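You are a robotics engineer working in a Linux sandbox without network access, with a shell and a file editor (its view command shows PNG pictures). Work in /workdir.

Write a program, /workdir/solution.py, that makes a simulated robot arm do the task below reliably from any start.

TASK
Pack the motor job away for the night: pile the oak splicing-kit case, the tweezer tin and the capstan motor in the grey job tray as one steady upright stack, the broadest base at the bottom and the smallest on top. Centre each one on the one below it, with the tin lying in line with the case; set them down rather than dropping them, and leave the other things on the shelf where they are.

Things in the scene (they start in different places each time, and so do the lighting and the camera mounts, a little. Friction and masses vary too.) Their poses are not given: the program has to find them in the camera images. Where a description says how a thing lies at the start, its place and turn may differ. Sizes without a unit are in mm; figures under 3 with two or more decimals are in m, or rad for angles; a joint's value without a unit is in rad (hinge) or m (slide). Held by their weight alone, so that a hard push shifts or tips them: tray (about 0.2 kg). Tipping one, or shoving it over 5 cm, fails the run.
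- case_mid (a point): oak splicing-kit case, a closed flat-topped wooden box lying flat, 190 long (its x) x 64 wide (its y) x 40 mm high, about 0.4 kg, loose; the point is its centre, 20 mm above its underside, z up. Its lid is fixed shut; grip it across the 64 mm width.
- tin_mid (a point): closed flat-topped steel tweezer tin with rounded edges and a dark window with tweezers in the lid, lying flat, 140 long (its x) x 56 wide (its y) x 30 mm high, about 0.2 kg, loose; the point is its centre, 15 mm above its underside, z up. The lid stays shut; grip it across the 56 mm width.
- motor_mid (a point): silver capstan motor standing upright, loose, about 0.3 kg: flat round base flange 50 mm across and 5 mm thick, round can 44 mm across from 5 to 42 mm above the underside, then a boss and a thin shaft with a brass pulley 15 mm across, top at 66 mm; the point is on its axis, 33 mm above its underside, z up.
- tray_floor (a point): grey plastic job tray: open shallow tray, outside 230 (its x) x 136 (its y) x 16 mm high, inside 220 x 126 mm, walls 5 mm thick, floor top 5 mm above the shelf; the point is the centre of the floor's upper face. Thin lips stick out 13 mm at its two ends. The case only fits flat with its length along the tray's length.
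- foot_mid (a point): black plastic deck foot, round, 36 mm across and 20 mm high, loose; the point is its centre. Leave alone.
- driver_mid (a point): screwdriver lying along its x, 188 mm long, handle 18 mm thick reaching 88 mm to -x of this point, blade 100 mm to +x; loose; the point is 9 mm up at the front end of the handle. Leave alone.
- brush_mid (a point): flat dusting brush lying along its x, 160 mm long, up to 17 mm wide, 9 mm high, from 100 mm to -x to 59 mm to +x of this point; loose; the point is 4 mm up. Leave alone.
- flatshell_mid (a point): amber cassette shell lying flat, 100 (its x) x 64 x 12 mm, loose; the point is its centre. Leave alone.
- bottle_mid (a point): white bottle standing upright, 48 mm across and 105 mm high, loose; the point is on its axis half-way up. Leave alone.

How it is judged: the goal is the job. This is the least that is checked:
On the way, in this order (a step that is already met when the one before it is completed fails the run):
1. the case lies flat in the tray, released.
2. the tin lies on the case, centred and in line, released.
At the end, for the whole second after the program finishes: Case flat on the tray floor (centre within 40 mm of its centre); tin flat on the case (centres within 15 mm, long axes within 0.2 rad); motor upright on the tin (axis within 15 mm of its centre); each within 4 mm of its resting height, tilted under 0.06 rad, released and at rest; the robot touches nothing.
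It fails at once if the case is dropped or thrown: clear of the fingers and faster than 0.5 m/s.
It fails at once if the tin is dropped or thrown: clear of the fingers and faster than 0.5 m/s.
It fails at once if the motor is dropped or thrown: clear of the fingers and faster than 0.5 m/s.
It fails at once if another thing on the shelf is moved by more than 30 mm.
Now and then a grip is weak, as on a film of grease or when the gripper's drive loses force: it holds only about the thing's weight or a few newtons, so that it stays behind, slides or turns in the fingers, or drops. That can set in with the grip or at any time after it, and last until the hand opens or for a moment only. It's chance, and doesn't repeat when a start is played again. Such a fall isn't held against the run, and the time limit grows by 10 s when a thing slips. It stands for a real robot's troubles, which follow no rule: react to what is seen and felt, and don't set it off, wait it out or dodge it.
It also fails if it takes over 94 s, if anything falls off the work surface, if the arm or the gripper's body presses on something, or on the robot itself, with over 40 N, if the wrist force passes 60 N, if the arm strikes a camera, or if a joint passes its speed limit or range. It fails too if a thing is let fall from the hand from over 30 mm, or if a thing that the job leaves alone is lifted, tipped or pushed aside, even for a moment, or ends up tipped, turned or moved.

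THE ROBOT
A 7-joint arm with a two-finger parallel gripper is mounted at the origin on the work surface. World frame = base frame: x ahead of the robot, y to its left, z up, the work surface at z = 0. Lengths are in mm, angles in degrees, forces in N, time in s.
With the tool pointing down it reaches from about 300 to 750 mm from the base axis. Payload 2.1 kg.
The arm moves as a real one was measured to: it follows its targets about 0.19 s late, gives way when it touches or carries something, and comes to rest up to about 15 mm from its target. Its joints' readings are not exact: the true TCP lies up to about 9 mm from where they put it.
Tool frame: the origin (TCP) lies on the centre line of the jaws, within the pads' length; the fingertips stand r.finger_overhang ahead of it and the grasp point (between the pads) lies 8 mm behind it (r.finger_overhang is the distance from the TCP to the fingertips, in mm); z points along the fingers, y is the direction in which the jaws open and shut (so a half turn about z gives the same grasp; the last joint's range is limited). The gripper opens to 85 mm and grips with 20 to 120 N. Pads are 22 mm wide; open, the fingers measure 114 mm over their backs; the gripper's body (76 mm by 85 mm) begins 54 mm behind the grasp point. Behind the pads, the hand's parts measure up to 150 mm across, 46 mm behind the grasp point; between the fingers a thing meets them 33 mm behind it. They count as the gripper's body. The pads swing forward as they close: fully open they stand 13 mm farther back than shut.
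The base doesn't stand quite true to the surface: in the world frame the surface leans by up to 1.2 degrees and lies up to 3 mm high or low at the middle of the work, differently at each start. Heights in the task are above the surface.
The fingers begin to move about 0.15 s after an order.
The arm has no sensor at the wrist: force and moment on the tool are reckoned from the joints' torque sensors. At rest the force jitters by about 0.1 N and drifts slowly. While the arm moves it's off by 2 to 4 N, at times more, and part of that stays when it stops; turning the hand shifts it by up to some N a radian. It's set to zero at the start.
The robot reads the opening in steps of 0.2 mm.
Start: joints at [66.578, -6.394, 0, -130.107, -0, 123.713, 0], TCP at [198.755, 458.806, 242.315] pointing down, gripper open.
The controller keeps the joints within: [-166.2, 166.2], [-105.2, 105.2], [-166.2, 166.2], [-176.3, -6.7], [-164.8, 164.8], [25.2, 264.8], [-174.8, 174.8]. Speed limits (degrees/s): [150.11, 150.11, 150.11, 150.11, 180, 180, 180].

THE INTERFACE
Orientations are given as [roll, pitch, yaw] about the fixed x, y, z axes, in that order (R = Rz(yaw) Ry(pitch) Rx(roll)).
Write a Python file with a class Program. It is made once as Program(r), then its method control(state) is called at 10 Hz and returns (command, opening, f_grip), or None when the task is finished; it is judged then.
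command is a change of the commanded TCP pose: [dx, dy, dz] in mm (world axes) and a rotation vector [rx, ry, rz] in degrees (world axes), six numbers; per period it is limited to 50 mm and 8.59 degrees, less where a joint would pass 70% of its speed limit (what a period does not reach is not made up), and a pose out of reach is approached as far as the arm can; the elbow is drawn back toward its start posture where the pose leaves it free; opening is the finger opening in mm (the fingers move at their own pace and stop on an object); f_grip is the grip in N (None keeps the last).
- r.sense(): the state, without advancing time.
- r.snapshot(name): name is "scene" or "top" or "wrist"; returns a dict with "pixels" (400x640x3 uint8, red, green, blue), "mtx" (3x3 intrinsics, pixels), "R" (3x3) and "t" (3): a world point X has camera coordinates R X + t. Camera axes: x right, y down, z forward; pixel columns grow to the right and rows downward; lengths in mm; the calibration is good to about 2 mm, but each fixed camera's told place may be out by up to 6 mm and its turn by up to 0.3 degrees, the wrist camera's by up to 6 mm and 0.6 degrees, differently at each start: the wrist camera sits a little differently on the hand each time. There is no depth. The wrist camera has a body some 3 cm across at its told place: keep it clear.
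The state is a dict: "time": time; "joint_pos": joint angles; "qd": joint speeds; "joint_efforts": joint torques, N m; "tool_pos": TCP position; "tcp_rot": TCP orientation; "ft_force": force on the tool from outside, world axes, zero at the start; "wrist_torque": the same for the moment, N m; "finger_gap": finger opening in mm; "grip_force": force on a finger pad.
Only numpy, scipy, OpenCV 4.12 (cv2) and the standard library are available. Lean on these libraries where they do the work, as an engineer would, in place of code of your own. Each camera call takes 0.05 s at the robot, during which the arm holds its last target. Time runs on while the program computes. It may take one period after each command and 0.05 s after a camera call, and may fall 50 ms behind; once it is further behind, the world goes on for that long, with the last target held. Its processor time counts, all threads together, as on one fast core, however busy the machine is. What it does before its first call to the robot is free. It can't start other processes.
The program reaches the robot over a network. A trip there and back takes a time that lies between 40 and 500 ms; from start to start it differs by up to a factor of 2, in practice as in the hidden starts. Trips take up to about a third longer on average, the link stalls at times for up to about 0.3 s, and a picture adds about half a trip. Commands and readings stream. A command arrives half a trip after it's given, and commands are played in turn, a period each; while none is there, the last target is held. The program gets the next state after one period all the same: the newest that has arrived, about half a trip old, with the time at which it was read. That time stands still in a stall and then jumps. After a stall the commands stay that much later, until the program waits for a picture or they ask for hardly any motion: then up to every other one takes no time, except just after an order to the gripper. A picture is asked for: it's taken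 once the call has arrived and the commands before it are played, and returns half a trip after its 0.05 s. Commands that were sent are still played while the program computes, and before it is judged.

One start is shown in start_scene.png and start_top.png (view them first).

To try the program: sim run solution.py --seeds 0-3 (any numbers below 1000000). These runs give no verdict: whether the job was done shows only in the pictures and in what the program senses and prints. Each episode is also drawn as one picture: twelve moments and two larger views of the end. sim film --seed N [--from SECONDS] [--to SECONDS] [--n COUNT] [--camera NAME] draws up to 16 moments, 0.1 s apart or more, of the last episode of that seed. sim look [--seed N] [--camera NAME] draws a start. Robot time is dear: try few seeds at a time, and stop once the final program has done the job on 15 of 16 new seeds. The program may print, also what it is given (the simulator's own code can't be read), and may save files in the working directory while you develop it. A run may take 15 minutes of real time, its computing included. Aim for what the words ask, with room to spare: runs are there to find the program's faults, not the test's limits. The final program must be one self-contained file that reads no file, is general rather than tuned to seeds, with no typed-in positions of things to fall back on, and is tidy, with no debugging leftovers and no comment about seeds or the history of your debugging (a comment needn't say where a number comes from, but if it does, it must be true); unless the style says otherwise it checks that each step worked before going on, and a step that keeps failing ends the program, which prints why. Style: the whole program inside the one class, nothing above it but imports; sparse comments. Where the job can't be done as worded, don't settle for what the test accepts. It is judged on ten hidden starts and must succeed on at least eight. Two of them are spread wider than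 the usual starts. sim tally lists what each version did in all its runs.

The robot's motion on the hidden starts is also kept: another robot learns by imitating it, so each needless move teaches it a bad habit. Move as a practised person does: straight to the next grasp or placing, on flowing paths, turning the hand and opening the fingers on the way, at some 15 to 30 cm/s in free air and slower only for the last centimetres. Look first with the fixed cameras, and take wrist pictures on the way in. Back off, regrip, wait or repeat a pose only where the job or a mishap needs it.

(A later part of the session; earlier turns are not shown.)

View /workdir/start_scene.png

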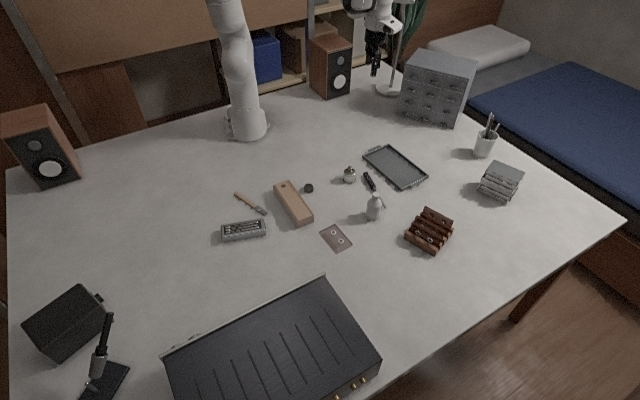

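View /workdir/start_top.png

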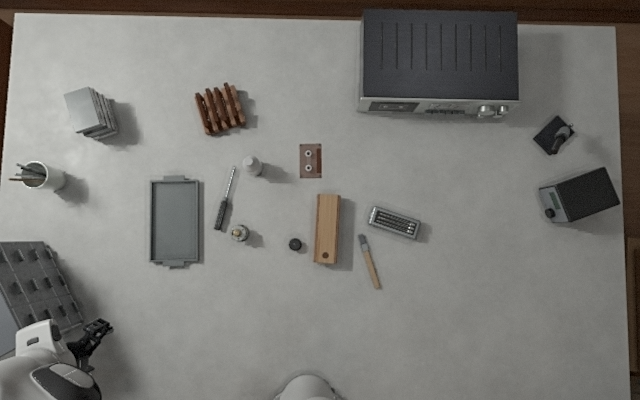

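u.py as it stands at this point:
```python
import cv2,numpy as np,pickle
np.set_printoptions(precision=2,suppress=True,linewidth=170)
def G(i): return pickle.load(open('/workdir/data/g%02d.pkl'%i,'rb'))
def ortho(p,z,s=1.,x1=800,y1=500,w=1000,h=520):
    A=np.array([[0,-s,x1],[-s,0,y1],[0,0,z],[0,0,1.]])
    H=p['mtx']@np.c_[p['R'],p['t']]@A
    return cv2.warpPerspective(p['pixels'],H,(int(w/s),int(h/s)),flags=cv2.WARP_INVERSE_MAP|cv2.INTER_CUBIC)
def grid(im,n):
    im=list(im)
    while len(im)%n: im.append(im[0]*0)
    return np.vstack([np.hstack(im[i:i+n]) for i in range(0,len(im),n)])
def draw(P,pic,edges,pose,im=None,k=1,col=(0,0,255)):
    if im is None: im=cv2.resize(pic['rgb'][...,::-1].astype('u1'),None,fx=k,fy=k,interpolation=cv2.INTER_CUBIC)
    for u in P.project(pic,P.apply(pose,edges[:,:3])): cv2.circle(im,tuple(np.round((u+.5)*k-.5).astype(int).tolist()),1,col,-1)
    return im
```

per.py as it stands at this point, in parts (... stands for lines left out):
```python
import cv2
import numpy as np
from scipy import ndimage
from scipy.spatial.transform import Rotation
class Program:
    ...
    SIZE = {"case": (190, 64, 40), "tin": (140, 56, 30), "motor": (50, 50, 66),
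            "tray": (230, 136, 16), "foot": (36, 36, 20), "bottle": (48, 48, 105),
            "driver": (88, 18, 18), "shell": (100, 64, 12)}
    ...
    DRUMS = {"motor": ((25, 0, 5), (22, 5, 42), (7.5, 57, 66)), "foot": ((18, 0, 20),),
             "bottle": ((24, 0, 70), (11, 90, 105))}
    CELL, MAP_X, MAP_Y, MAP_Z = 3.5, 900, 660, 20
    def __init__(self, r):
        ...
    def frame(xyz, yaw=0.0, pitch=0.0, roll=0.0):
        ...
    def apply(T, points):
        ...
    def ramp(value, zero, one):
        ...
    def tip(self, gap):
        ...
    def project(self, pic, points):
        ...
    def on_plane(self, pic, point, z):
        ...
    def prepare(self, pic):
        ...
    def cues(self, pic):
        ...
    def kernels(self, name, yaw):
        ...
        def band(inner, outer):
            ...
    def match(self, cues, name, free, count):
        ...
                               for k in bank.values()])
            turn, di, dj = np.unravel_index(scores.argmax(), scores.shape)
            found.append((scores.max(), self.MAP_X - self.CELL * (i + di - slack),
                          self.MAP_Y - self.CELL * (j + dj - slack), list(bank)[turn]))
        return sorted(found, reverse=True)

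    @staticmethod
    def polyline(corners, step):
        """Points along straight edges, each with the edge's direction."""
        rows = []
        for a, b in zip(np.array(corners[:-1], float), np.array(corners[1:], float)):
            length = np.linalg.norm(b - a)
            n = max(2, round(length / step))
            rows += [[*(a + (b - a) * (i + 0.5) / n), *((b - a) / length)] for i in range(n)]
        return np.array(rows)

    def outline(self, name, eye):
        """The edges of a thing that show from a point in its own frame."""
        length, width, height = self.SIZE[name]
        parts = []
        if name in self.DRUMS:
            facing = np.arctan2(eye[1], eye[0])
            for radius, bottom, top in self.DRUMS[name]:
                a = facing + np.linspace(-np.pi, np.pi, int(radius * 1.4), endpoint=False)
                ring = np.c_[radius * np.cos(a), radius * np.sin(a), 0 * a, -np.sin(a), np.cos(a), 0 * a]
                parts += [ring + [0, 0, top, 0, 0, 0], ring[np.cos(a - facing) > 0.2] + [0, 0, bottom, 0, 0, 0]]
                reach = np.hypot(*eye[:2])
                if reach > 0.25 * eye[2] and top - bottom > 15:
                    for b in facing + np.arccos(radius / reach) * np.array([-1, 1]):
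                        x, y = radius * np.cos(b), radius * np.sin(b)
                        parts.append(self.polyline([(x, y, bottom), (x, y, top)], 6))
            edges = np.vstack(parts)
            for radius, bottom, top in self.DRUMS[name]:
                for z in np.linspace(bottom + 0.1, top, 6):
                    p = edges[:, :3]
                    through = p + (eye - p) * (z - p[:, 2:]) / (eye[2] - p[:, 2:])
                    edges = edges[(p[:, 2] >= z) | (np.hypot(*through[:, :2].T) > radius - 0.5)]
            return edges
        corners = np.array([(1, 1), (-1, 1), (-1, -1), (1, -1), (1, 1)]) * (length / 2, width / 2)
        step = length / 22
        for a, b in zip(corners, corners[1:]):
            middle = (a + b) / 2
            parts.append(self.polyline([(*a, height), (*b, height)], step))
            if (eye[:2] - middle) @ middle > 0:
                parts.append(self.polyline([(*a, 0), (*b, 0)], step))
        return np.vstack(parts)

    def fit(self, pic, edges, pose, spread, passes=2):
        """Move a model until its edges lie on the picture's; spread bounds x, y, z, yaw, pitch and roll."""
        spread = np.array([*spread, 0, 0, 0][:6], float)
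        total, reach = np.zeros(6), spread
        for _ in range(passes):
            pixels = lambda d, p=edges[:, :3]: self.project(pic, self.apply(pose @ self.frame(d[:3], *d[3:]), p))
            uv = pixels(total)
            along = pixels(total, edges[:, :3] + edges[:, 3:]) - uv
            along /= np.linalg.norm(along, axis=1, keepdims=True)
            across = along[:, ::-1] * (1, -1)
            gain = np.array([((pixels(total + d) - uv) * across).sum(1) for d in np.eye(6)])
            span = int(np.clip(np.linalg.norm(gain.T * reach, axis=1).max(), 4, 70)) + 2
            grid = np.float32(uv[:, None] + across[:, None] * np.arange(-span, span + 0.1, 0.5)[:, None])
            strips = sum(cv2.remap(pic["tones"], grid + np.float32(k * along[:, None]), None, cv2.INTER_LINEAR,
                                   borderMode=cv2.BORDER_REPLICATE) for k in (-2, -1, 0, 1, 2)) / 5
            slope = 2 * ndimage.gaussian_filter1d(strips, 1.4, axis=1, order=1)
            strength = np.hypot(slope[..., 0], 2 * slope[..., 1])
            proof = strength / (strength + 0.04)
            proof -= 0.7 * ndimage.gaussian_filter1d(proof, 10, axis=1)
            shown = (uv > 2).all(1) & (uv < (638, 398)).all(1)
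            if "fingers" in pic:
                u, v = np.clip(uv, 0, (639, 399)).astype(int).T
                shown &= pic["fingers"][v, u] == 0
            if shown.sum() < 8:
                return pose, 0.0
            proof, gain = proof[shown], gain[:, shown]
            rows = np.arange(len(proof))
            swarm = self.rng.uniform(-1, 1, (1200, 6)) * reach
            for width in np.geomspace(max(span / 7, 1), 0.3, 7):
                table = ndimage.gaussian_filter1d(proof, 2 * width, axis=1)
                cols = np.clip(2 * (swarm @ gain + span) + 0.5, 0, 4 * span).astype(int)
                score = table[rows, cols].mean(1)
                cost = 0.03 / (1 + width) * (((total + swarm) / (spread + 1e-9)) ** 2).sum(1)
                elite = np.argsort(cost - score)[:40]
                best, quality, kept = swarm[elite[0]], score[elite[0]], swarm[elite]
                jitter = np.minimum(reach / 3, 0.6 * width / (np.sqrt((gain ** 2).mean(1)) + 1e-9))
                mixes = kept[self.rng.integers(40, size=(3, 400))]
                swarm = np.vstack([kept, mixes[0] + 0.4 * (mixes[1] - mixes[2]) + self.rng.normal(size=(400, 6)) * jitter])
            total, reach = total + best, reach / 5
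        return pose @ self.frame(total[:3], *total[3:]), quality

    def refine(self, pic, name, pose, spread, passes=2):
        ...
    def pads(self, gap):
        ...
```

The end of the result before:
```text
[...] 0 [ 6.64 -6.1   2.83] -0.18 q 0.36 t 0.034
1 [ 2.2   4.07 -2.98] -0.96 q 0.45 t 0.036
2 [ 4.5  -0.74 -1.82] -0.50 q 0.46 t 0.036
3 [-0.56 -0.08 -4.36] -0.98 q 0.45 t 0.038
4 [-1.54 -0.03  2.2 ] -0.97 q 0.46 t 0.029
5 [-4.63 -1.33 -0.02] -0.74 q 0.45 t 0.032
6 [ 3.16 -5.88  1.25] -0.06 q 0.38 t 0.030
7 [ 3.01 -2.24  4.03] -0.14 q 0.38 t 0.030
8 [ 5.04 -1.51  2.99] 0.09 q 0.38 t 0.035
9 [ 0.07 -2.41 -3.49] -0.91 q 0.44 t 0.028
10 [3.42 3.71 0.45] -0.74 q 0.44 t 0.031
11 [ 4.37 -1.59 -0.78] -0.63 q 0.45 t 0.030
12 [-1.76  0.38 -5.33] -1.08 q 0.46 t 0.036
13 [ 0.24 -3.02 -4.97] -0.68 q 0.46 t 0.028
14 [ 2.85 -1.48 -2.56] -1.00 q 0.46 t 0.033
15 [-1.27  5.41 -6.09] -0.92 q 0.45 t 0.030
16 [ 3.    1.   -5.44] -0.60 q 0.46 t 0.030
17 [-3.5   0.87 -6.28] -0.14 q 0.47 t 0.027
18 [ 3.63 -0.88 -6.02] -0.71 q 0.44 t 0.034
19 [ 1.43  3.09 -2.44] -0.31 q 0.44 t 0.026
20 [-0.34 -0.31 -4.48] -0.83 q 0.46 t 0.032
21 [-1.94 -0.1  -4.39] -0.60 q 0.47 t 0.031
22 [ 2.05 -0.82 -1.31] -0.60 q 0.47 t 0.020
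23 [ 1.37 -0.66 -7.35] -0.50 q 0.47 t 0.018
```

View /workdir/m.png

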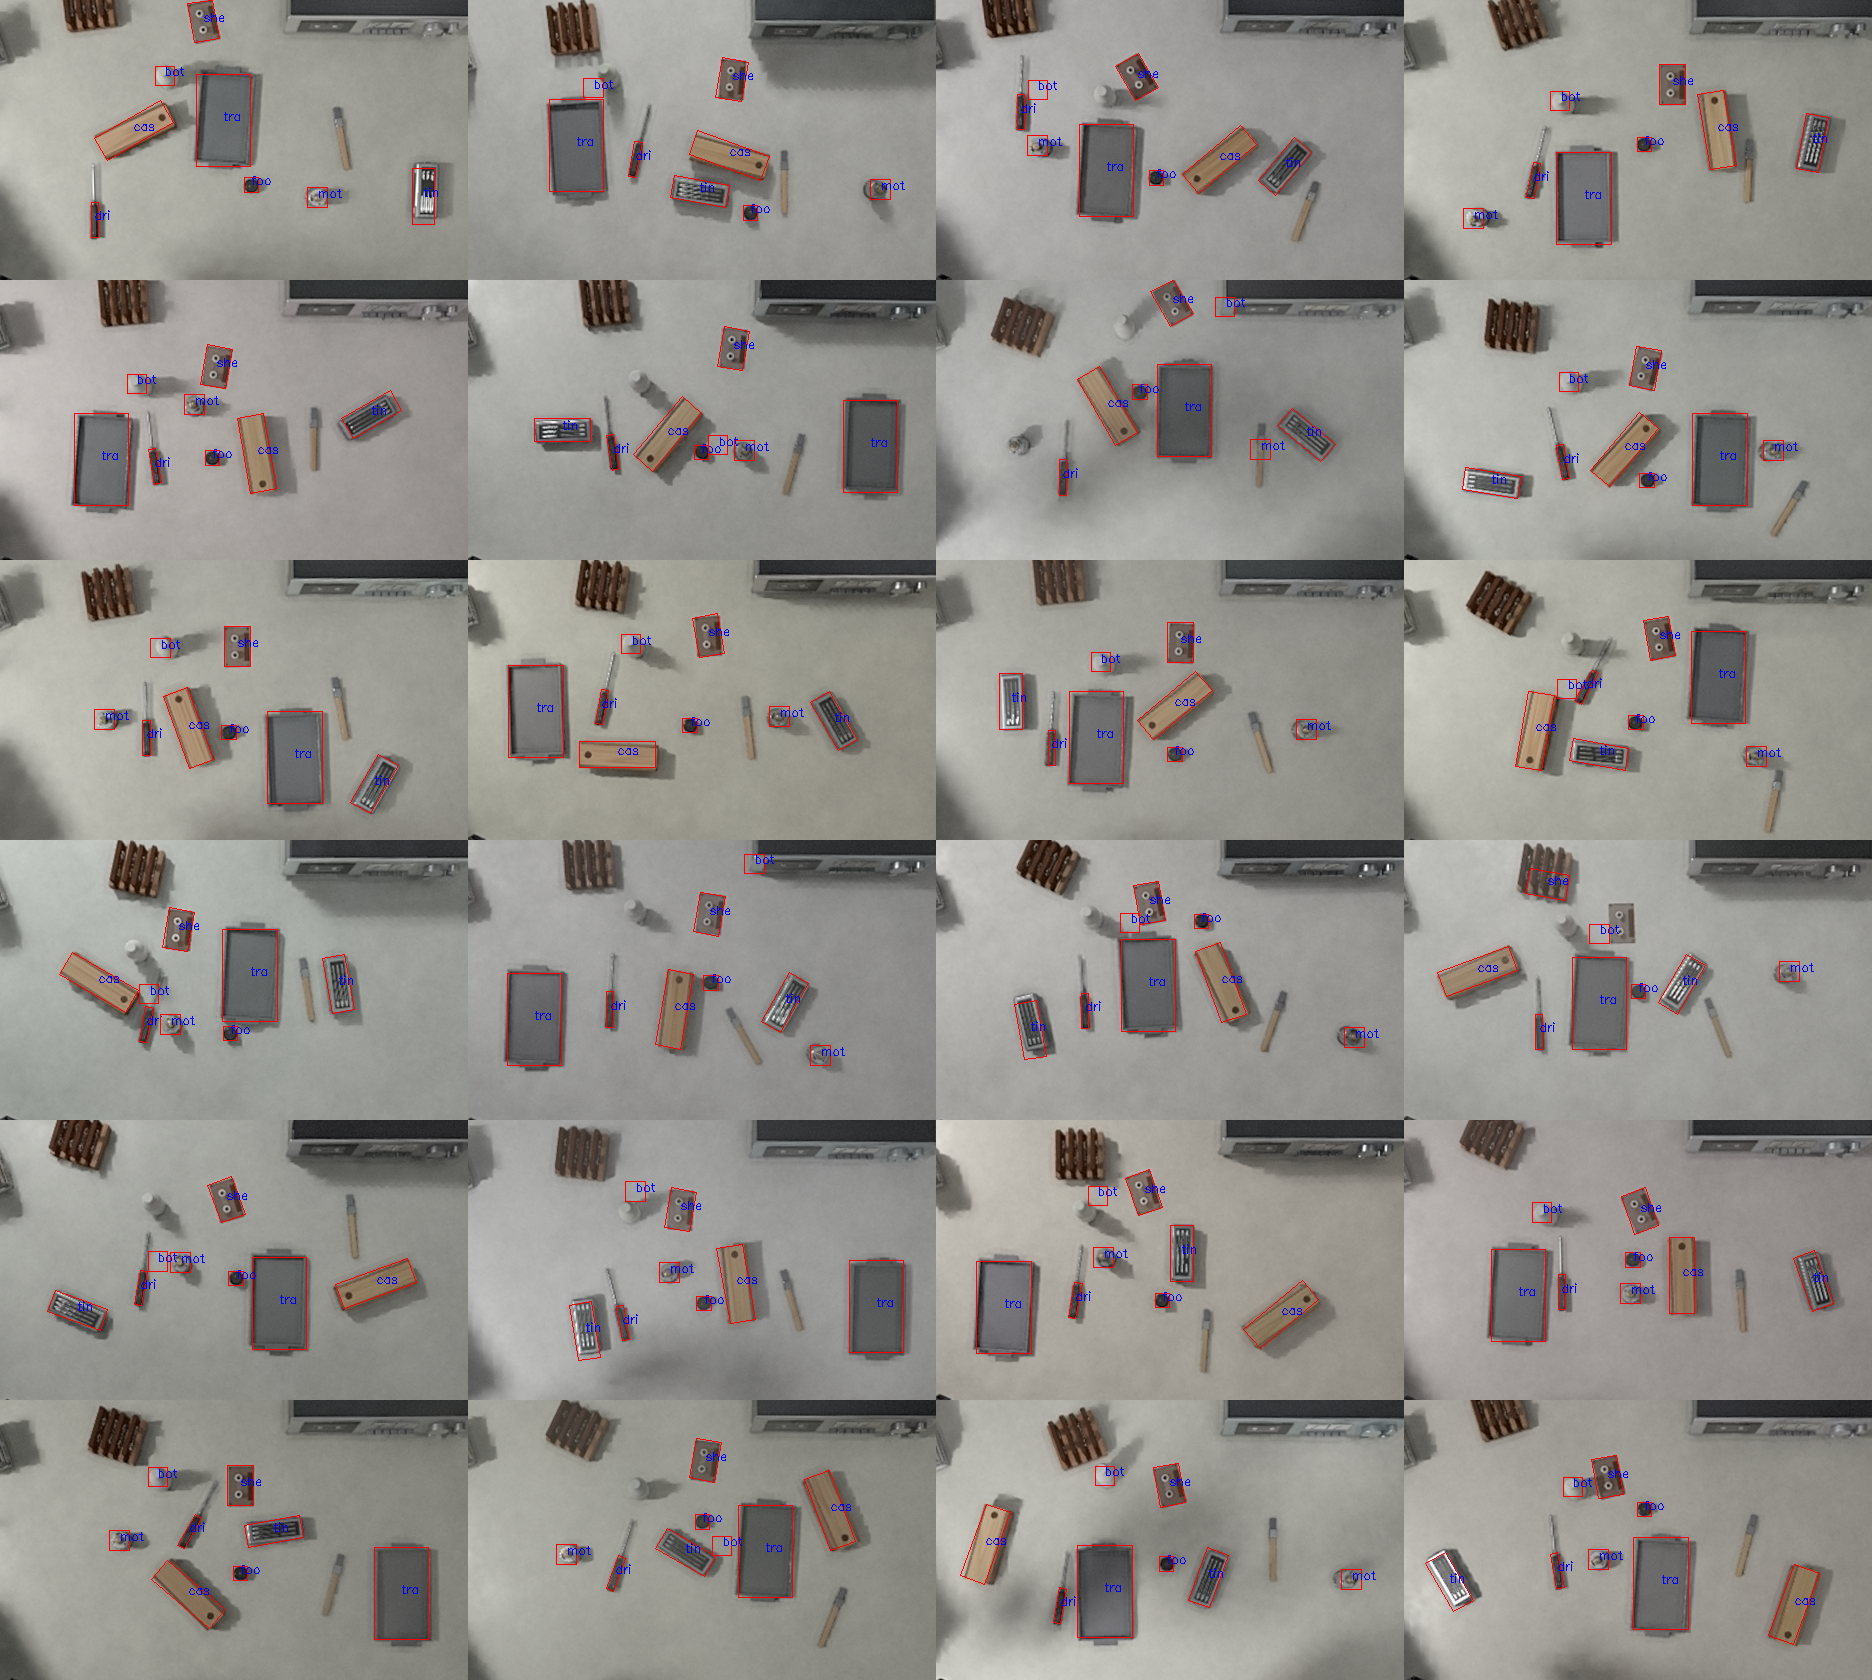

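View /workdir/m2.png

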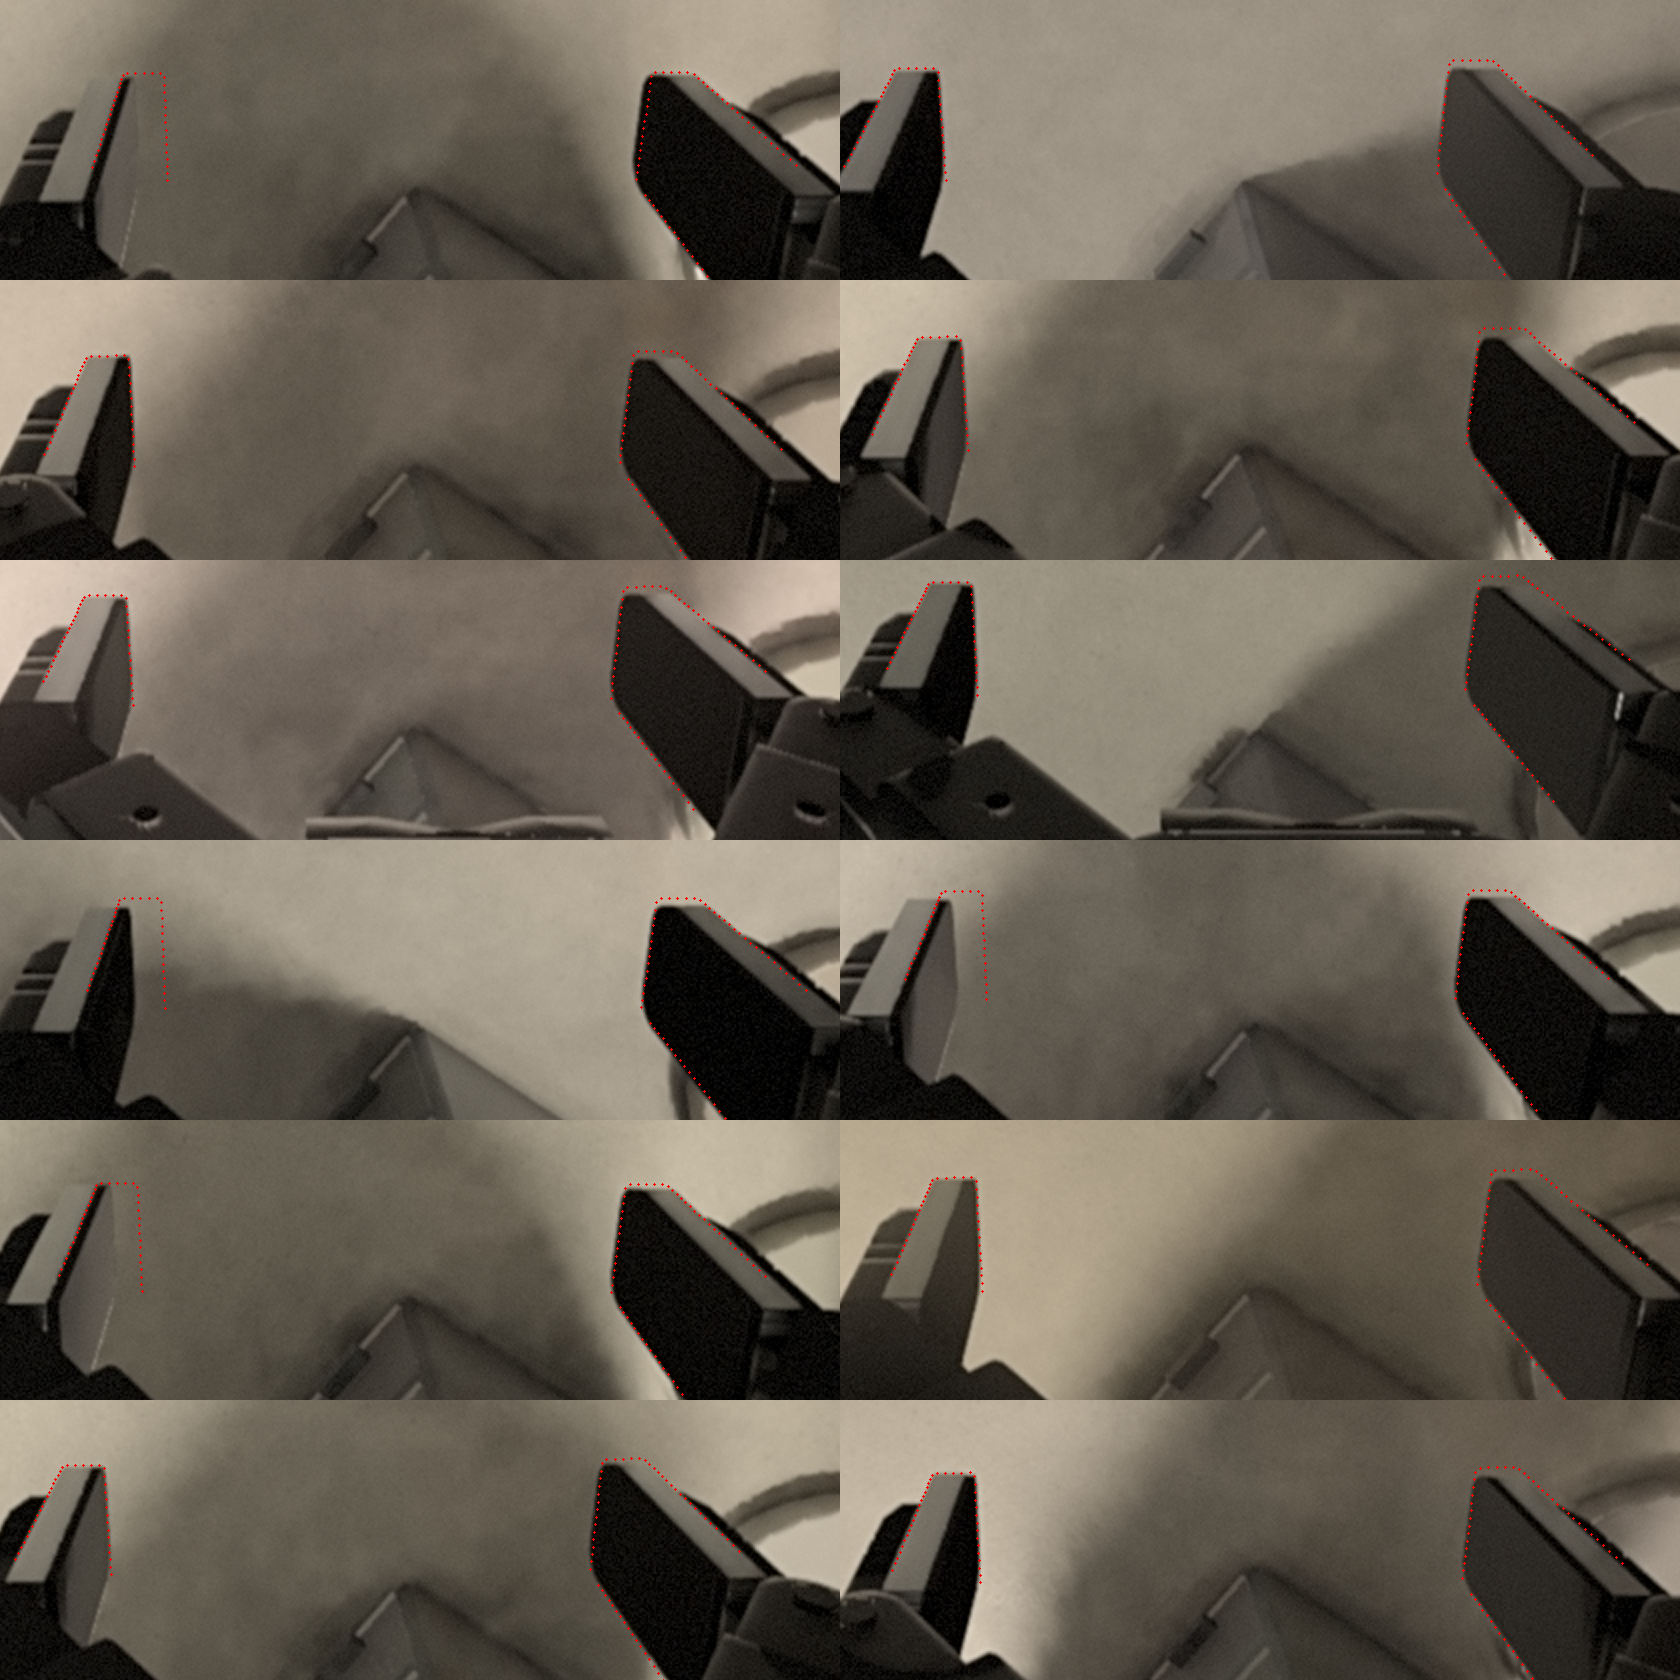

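```bash
cd /workdir; python3 - <<'E'
s=open('per.py').read()
s=s.replace('def polyline(corners, step):','def polyline(corners, step, dark=0):').replace('*((b - a) / length)]','*((b - a) / length), dark]')
s=s.replace('np.cos(a), 0 * a]','np.cos(a), 0 * a, 0 * a]').replace('top, 0, 0, 0]','top, 0, 0, 0, 0]').replace('bottom, 0, 0, 0]','bottom, 0, 0, 0, 0]').replace('edges[:, 3:]','edges[:, 3:6]')
s=s.replace('''            proof = strength /''','''            strength[slope[..., 0] * edges[:, 6:] < 0] = 0
            proof = strength /''')
s=s.replace('(1200, 6)','(3 * crowd, 6)').replace('[:40]','[:crowd // 10]').replace('integers(40, size=(3, 400))','integers(len(kept), size=(3, crowd))').replace('size=(400, 6)','size=(crowd, 6)')
s=s.replace('''        total, reach = np.zeros(6), spread
''','''        total, reach, crowd = np.zeros(6), spread, 25 * np.count_nonzero(spread) ** 2
''')
s=s[:s.index('    def pads')]+'''    def pads(self, gap, a=10, b=10, t=7, ch=1.5):
        z, y = self.tip(gap), gap / 2
        parts = []
        for s in (-1, 1):
            parts += [self.polyline([(-a, s * (y + t), z - 25), (-a, s * (y + t), z), (-a, s * (y + 1), z)], 1.2, s),
                      self.polyline([(-a + 2, s * y, z), (b - 2, s * y, z)], 1.2, s)]
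        return np.vstack(parts + [self.polyline([(b, -y, z - 3), (b, -y, z - 30)], 1.5, -1)])
'''
open('per.py','w').write(s)
E
cat > t2.py <<'E'
from u import *; from per import Program; import time,types
P=Program(types.SimpleNamespace(finger_overhang=11))
D_=[(P.prepare(G(i)['wrist']),P.frame(G(i)['st']['tool_pos'],*G(i)['st']['tcp_rot'][::-1])) for i in range(24)]
def run(e,show=False):
  o=[];R=[]
  for pic,T in D_:
    F,q=P.fit(pic,e,T,(9,9,9,1));D=np.linalg.inv(T)@F;R.append([*D[:3,3],np.degrees(D[1,0]),q])
    if show:o.append(draw(P,pic,e,F,k=2)[480:760,400:1240])
  if show: cv2.imwrite('m2.png',grid(o[:12],2));print(np.array(R))
  return np.mean(R,0),np.std(R,0)
if __name__=='__main__':
 e=P.pads(85);e[:,6]*=-1;print('flip',run(e))
 for g in (84,85,86):
  for a in (9.5,10,10.5,11):
   for t in (6.5,7.2,8): print(g,a,t,*run(P.pads(g,a,a,t)))
E
OMP_NUM_THREADS=1 python3 t2.py; OMP_NUM_THREADS=1 python3 -m cProfile -s tottime t1.py | grep -A14 tottime
```

```text
flip (array([ 4.85, -1.45,  0.49, -0.05,  0.29]), array([2.81, 3.77, 2.43, 0.16, 0.04]))
84 9.5 6.5 [ 4.11 -2.34  0.89  0.13  0.43] [2.42 2.2  2.75 0.27 0.03]
84 9.5 7.2 [ 4.46 -2.49  1.52  0.08  0.39] [2.54 2.18 3.01 0.25 0.03]
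84 9.5 8 [ 2.47 -0.66 -2.25  0.02  0.38] [3.6  2.91 4.48 0.2  0.02]
84 10 6.5 [ 3.03 -1.92  0.25  0.06  0.38] [2.43 2.87 3.17 0.25 0.01]
84 10 7.2 [ 1.66 -0.83 -2.08 -0.11  0.38] [2.37 2.7  4.34 0.23 0.02]
84 10 8 [ 2.96 -1.37 -1.03 -0.03  0.38] [3.83 2.76 3.81 0.18 0.03]
84 10.5 6.5 [ 2.13 -1.33 -1.88 -0.27  0.38] [2.57 2.77 3.82 0.25 0.02]
84 10.5 7.2 [ 1.81 -1.02 -1.44 -0.2   0.39] [3.09 3.07 3.16 0.29 0.03]
84 10.5 8 [ 2.94 -1.8  -0.35 -0.15  0.4 ] [3.2  3.   3.53 0.27 0.04]
84 11 6.5 [ 0.65 -0.82 -2.7  -0.13  0.39] [3.   2.82 3.13 0.41 0.02]
84 11 7.2 [ 2.17 -1.24 -1.35 -0.34  0.4 ] [3.24 3.07 3.05 0.38 0.03]
84 11 8 [ 3.58 -1.69 -0.7  -0.25  0.39] [3.02 3.41 3.54 0.35 0.04]
85 9.5 6.5 [ 4.86 -2.48  2.53  0.16  0.45] [2.51 2.25 2.67 0.27 0.03]
85 9.5 7.2 [ 5.15 -2.38  2.75  0.02  0.41] [2.34 2.55 2.83 0.3  0.04]
85 9.5 8 [ 4.1  -1.33  0.75  0.03  0.38] [3.21 3.22 3.73 0.2  0.02]
85 10 6.5 [ 4.03 -2.2   2.31  0.1   0.39] [2.35 2.72 3.02 0.2  0.02]
85 10 7.2 [ 2.01 -0.59 -1.17 -0.06  0.39] [2.54 2.51 4.29 0.27 0.02]
85 10 8 [ 2.08 -0.08 -2.26 -0.08  0.39] [4.3  2.43 3.34 0.19 0.03]
85 10.5 6.5 [ 2.83 -1.22 -0.24 -0.17  0.38] [2.8  2.57 3.95 0.24 0.02]
85 10.5 7.2 [ 2.33 -1.07 -0.64 -0.22  0.39] [3.34 2.77 3.13 0.22 0.02]
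85 10.5 8 [ 3.25 -1.6   0.98 -0.06  0.39] [3.44 3.32 3.54 0.31 0.04]
85 11 6.5 [ 0.66 -0.81 -1.29 -0.13  0.39] [2.98 2.88 3.06 0.29 0.02]
85 11 7.2 [ 2.72 -1.47  0.51 -0.33  0.4 ] [3.23 3.15 3.04 0.38 0.03]
85 11 8 [ 3.67 -1.91  1.19 -0.18  0.4 ] [3.4  3.41 3.51 0.23 0.04]
86 9.5 6.5 [ 5.65 -2.63  2.53  0.11  0.45] [2.6  2.25 4.29 0.32 0.05]
86 9.5 7.2 [ 6.28 -2.89  4.02  0.05  0.42] [2.41 2.3  3.39 0.24 0.06]
86 9.5 8 [ 4.84 -1.52  2.48  0.05  0.39] [3.16 3.14 3.98 0.18 0.03]
86 10 6.5 [ 4.94 -2.5   2.42  0.06  0.39] [2.37 2.68 4.82 0.27 0.05]
86 10 7.2 [ 3.3  -1.17  0.62 -0.05  0.38] [2.6  2.68 3.39 0.2  0.04]
86 10 8 [ 2.3  -0.14 -1.1  -0.11  0.39] [4.13 2.49 3.09 0.2  0.03]
86 10.5 6.5 [ 3.83 -1.48 -0.29 -0.19  0.37] [3.25 2.4  4.97 0.25 0.04]
86 10.5 7.2 [ 2.17 -0.39 -0.94 -0.3   0.39] [3.91 2.4  3.11 0.18 0.02]
86 10.5 8 [ 3.09 -1.14  1.07 -0.06  0.39] [3.46 3.1  3.24 0.34 0.03]
86 11 6.5 [ 1.99 -0.76 -1.05 -0.27  0.38] [3.35 2.7  4.16 0.36 0.03]
86 11 7.2 [ 2.56 -1.23  1.07 -0.24  0.4 ] [3.46 3.01 3.35 0.54 0.03]
86 11 8 [ 4.13 -1.74  2.16 -0.17  0.4 ] [3.26 3.3  3.91 0.3  0.04]
   ncalls  tottime  percall  cumtime  percall filename:lineno(function)
     8568   28.178    0.003   28.178    0.003 {matchTemplate}
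      288    6.633    0.023    6.633    0.023 {filter2D}
      408    1.502    0.004    3.987    0.010 per.py:164(fit)
        1    0.590    0.590   45.589   45.589 t1.py:1(<module>)
        2    0.508    0.254    0.508    0.254 {imwrite}
     9816    0.395    0.000    0.395    0.000 {method 'astype' of 'numpy.ndarray' objects}
     7440    0.360    0.000   35.517    0.005 {built-in method builtins.sum}
    28608    0.348    0.000    0.348    0.000 {method 'reduce' of 'numpy.ufunc' objects}
      384    0.332    0.001    0.650    0.002 per.py:133(outline)
       48    0.291    0.006    0.291    0.006 {warpPerspective}
     3888    0.275    0.000    0.275    0.000 {built-in method scipy.ndimage._nd_image.correlate1d}
     3434    0.267    0.000    0.301    0.000 shape_base.py:220(vstack)
      192    0.245    0.001   36.440    0.190 per.py:105(match)
     2232    0.241    0.000    0.645    0.000 per.py:81(kernels)
```

```bash
cd /workdir; cat > t3.py <<'E'
from t2 import *
for a in (8,8.5,9,9.5):
  for t in (5.5,6,6.5): print(a,t,*run(P.pads(85,a,a,t)))
e=P.pads(85,9.5,9.5,6.5);o=[]
for i in (1,12,21):
    pic,T=D_[i];F,q=P.fit(pic,e,T,(9,9,9,1)); im=draw(P,pic,e,F,k=6); im=(255*(im/255)**.6).astype('u1')
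    o.append(np.hstack([im[1530:2130,1200:1800],im[1530:2130,3000:3750]]))
cv2.imwrite('m2.png',grid(o,1))
E
OMP_NUM_THREADS=1 python3 t3.py
```

View /workdir/m2.png

```text
8 5.5 [ 1.11 -0.04 -2.89  0.17  0.39] [3.4  3.67 4.27 0.41 0.04]
8 6 [ 1.75 -0.   -2.5   0.2   0.4 ] [3.76 3.23 3.31 0.37 0.04]
8 6.5 [ 2.23 -0.09  0.15  0.21  0.44] [3.69 2.51 2.6  0.24 0.03]
8.5 5.5 [ 2.52 -0.94 -1.85  0.39  0.45] [3.22 2.41 3.73 0.34 0.03]
8.5 6 [ 3.69 -1.62 -1.5   0.2   0.46] [2.86 2.28 4.56 0.29 0.04]
8.5 6.5 [ 4.36 -1.96  0.92  0.14  0.48] [2.89 2.3  2.95 0.24 0.04]
9 5.5 [ 3.51 -1.72 -1.34  0.22  0.48] [2.56 2.21 4.07 0.3  0.04]
9 6 [ 4.13 -1.99 -0.44  0.16  0.48] [2.52 2.21 4.16 0.32 0.05]
9 6.5 [ 4.73 -2.25  0.66  0.08  0.47] [2.6  2.25 3.7  0.26 0.05]
9.5 5.5 [ 3.69 -1.89 -0.67  0.12  0.48] [2.55 2.24 4.5  0.32 0.04]
9.5 6 [ 4.36 -2.16  1.28  0.11  0.47] [2.56 2.26 3.15 0.23 0.04]
9.5 6.5 [ 4.9  -2.49  2.52  0.16  0.45] [2.51 2.24 2.61 0.29 0.03]
```

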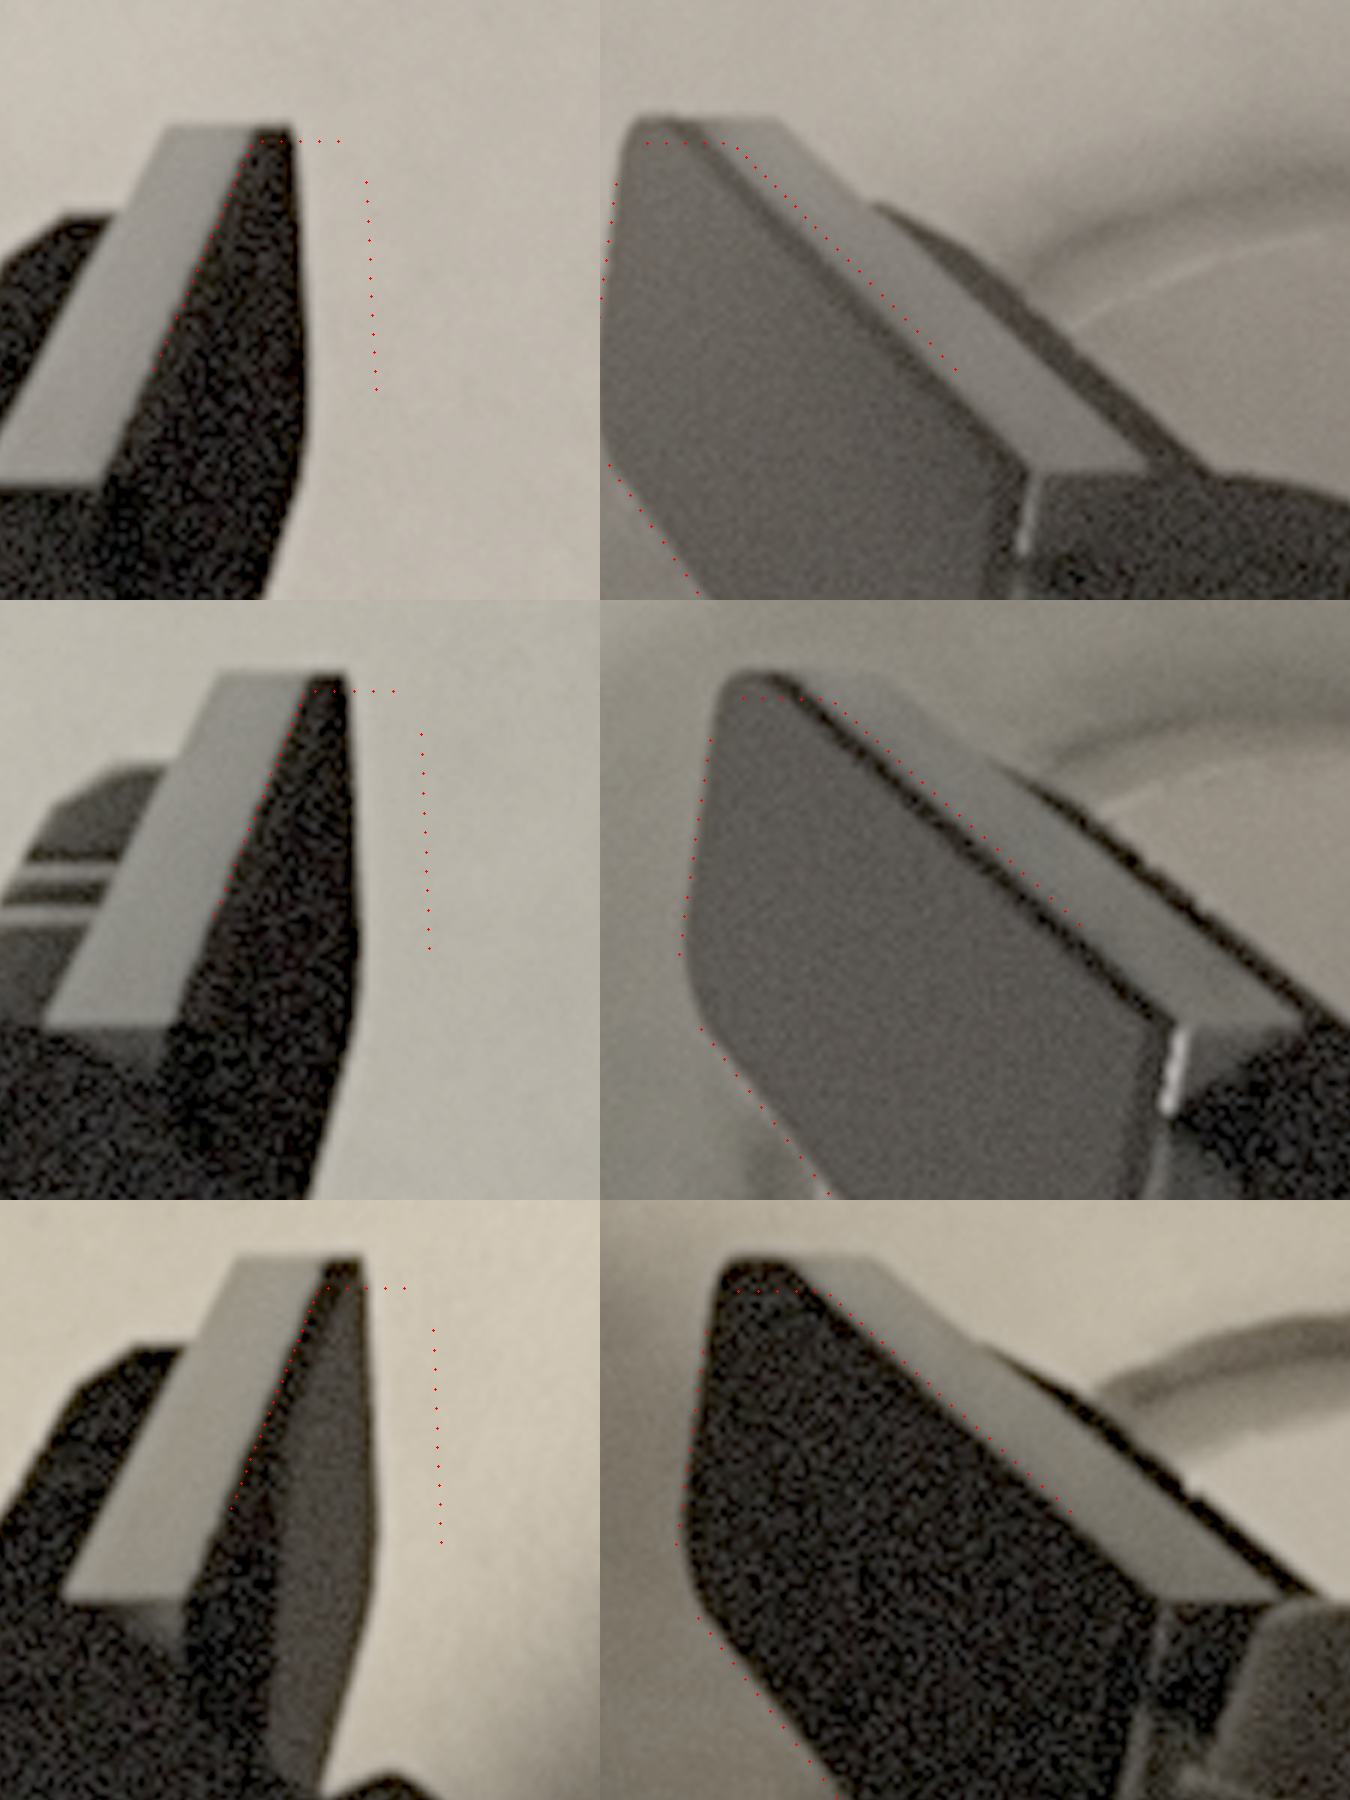

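```bash
cd /workdir; python3 - <<'E'
s=open('per.py').read()
s=s[:s.index('    def pads')]+'''    def pads(self, gap, b=10, t=7.6, m=3.1, l=36.5, i=0):
        z, y = self.tip(gap), gap / 2
        parts = []
        for s in (-1, 1):
            back, seam, face = s * (y + t), s * (y + m), s * (y + i)
            parts += [self.polyline([(-11, back, z - 10), (-11, back, z), (-11, face, z)], 0.8, s),
                      self.polyline([(-11, seam, z - l), (-11, seam, z)], 2, s),
                      self.polyline([(-11, back, z - l), (-11, seam, z - l)], 0.8, s),
                      self.polyline([(-9, face, z), (7, face, z)], 1.2, s)]
        return np.vstack(parts + [self.polyline([(b, face * -1, z - 4), (b, face * -1, z - 25)], 2, -1)])
'''
open('per.py','w').write(s)
E
cat > t3.py <<'E'
from t2 import *
p=dict(b=10,t=7.6,m=3.1,l=36.5,i=0)
for it in range(2):
  for k,st in (('l',.7),('b',.5),('m',.3),('t',.3),('i',.25)):
    c=[p[k]+st*j for j in(-2,-1,0,1,2)]; r=[run(P.pads(85,**{**p,k:v})) for v in c]; j=np.argmax([a[0][4] for a in r]); p[k]=c[j]; print(k,c[j],*r[j])
run(P.pads(85,**p),True)
E
OMP_NUM_THREADS=1 python3 t3.py
```

View /workdir/m2.png

```text
l 35.1 [ 1.97 -0.22 -2.46 -0.24  0.49] [2.44 2.18 2.48 0.29 0.03]
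b 9.0 [ 2.08 -0.18 -2.33 -0.15  0.51] [2.45 2.18 2.61 0.27 0.03]
m 2.5 [ 1.7  -0.05 -2.81 -0.15  0.53] [2.43 2.13 2.48 0.27 0.03]
t 7.6 [ 1.72 -0.06 -2.76 -0.12  0.53] [2.38 2.11 2.5  0.25 0.03]
i 0.25 [ 1.81 -0.07 -2.39 -0.12  0.53] [2.39 2.13 2.51 0.29 0.03]
l 34.4 [ 1.81 -0.06 -2.75 -0.13  0.53] [2.41 2.14 2.56 0.27 0.03]
b 9.5 [ 1.82 -0.09 -2.74 -0.16  0.54] [2.39 2.15 2.5  0.29 0.03]
m 2.5 [ 1.81 -0.09 -2.74 -0.14  0.54] [2.38 2.14 2.56 0.26 0.03]
t 7.6 [ 1.81 -0.08 -2.76 -0.15  0.54] [2.39 2.12 2.5  0.26 0.03]
i 0.0 [ 1.69 -0.05 -3.08 -0.14  0.54] [2.4  2.15 2.47 0.28 0.03]
[[ 4.13 -2.32 -3.32 -0.55  0.5 ]
 [ 3.14  3.78 -2.93 -0.35  0.56]
 [ 5.43 -1.13 -1.12  0.27  0.51]
 [ 0.28 -0.48 -4.29 -0.28  0.55]
 [-0.52 -0.29  2.86 -0.4   0.5 ]
 [-3.33 -1.67  0.97  0.12  0.52]
 [ 1.02 -2.17 -5.95 -0.41  0.55]
 [ 0.79  1.38 -3.35 -0.21  0.59]
 [ 2.46  1.78 -3.36  0.2   0.49]
 [ 1.09 -2.73 -3.2  -0.19  0.52]
 [ 4.42  3.5   1.24 -0.37  0.55]
 [ 5.57 -1.97  0.25  0.15  0.53]
 [-1.    0.18 -5.25 -0.26  0.53]
 [ 1.07 -3.26 -4.7  -0.11  0.53]
 [ 3.59 -1.63 -2.6  -0.3   0.53]
 [-0.18  5.19 -4.91 -0.35  0.51]
 [ 4.    0.72 -5.18 -0.05  0.52]
 [-2.62  0.65 -5.91  0.28  0.6 ]
 [ 4.44 -1.2  -5.77  0.04  0.52]
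 [ 2.63  2.8  -1.99  0.37  0.52]
 [ 0.53 -0.52 -3.63 -0.48  0.54]
 [-1.15 -0.39 -3.56 -0.11  0.58]
 [ 2.99 -0.97 -0.3  -0.4   0.57]
 [ 2.24 -0.84 -6.88  0.13  0.59]]
```

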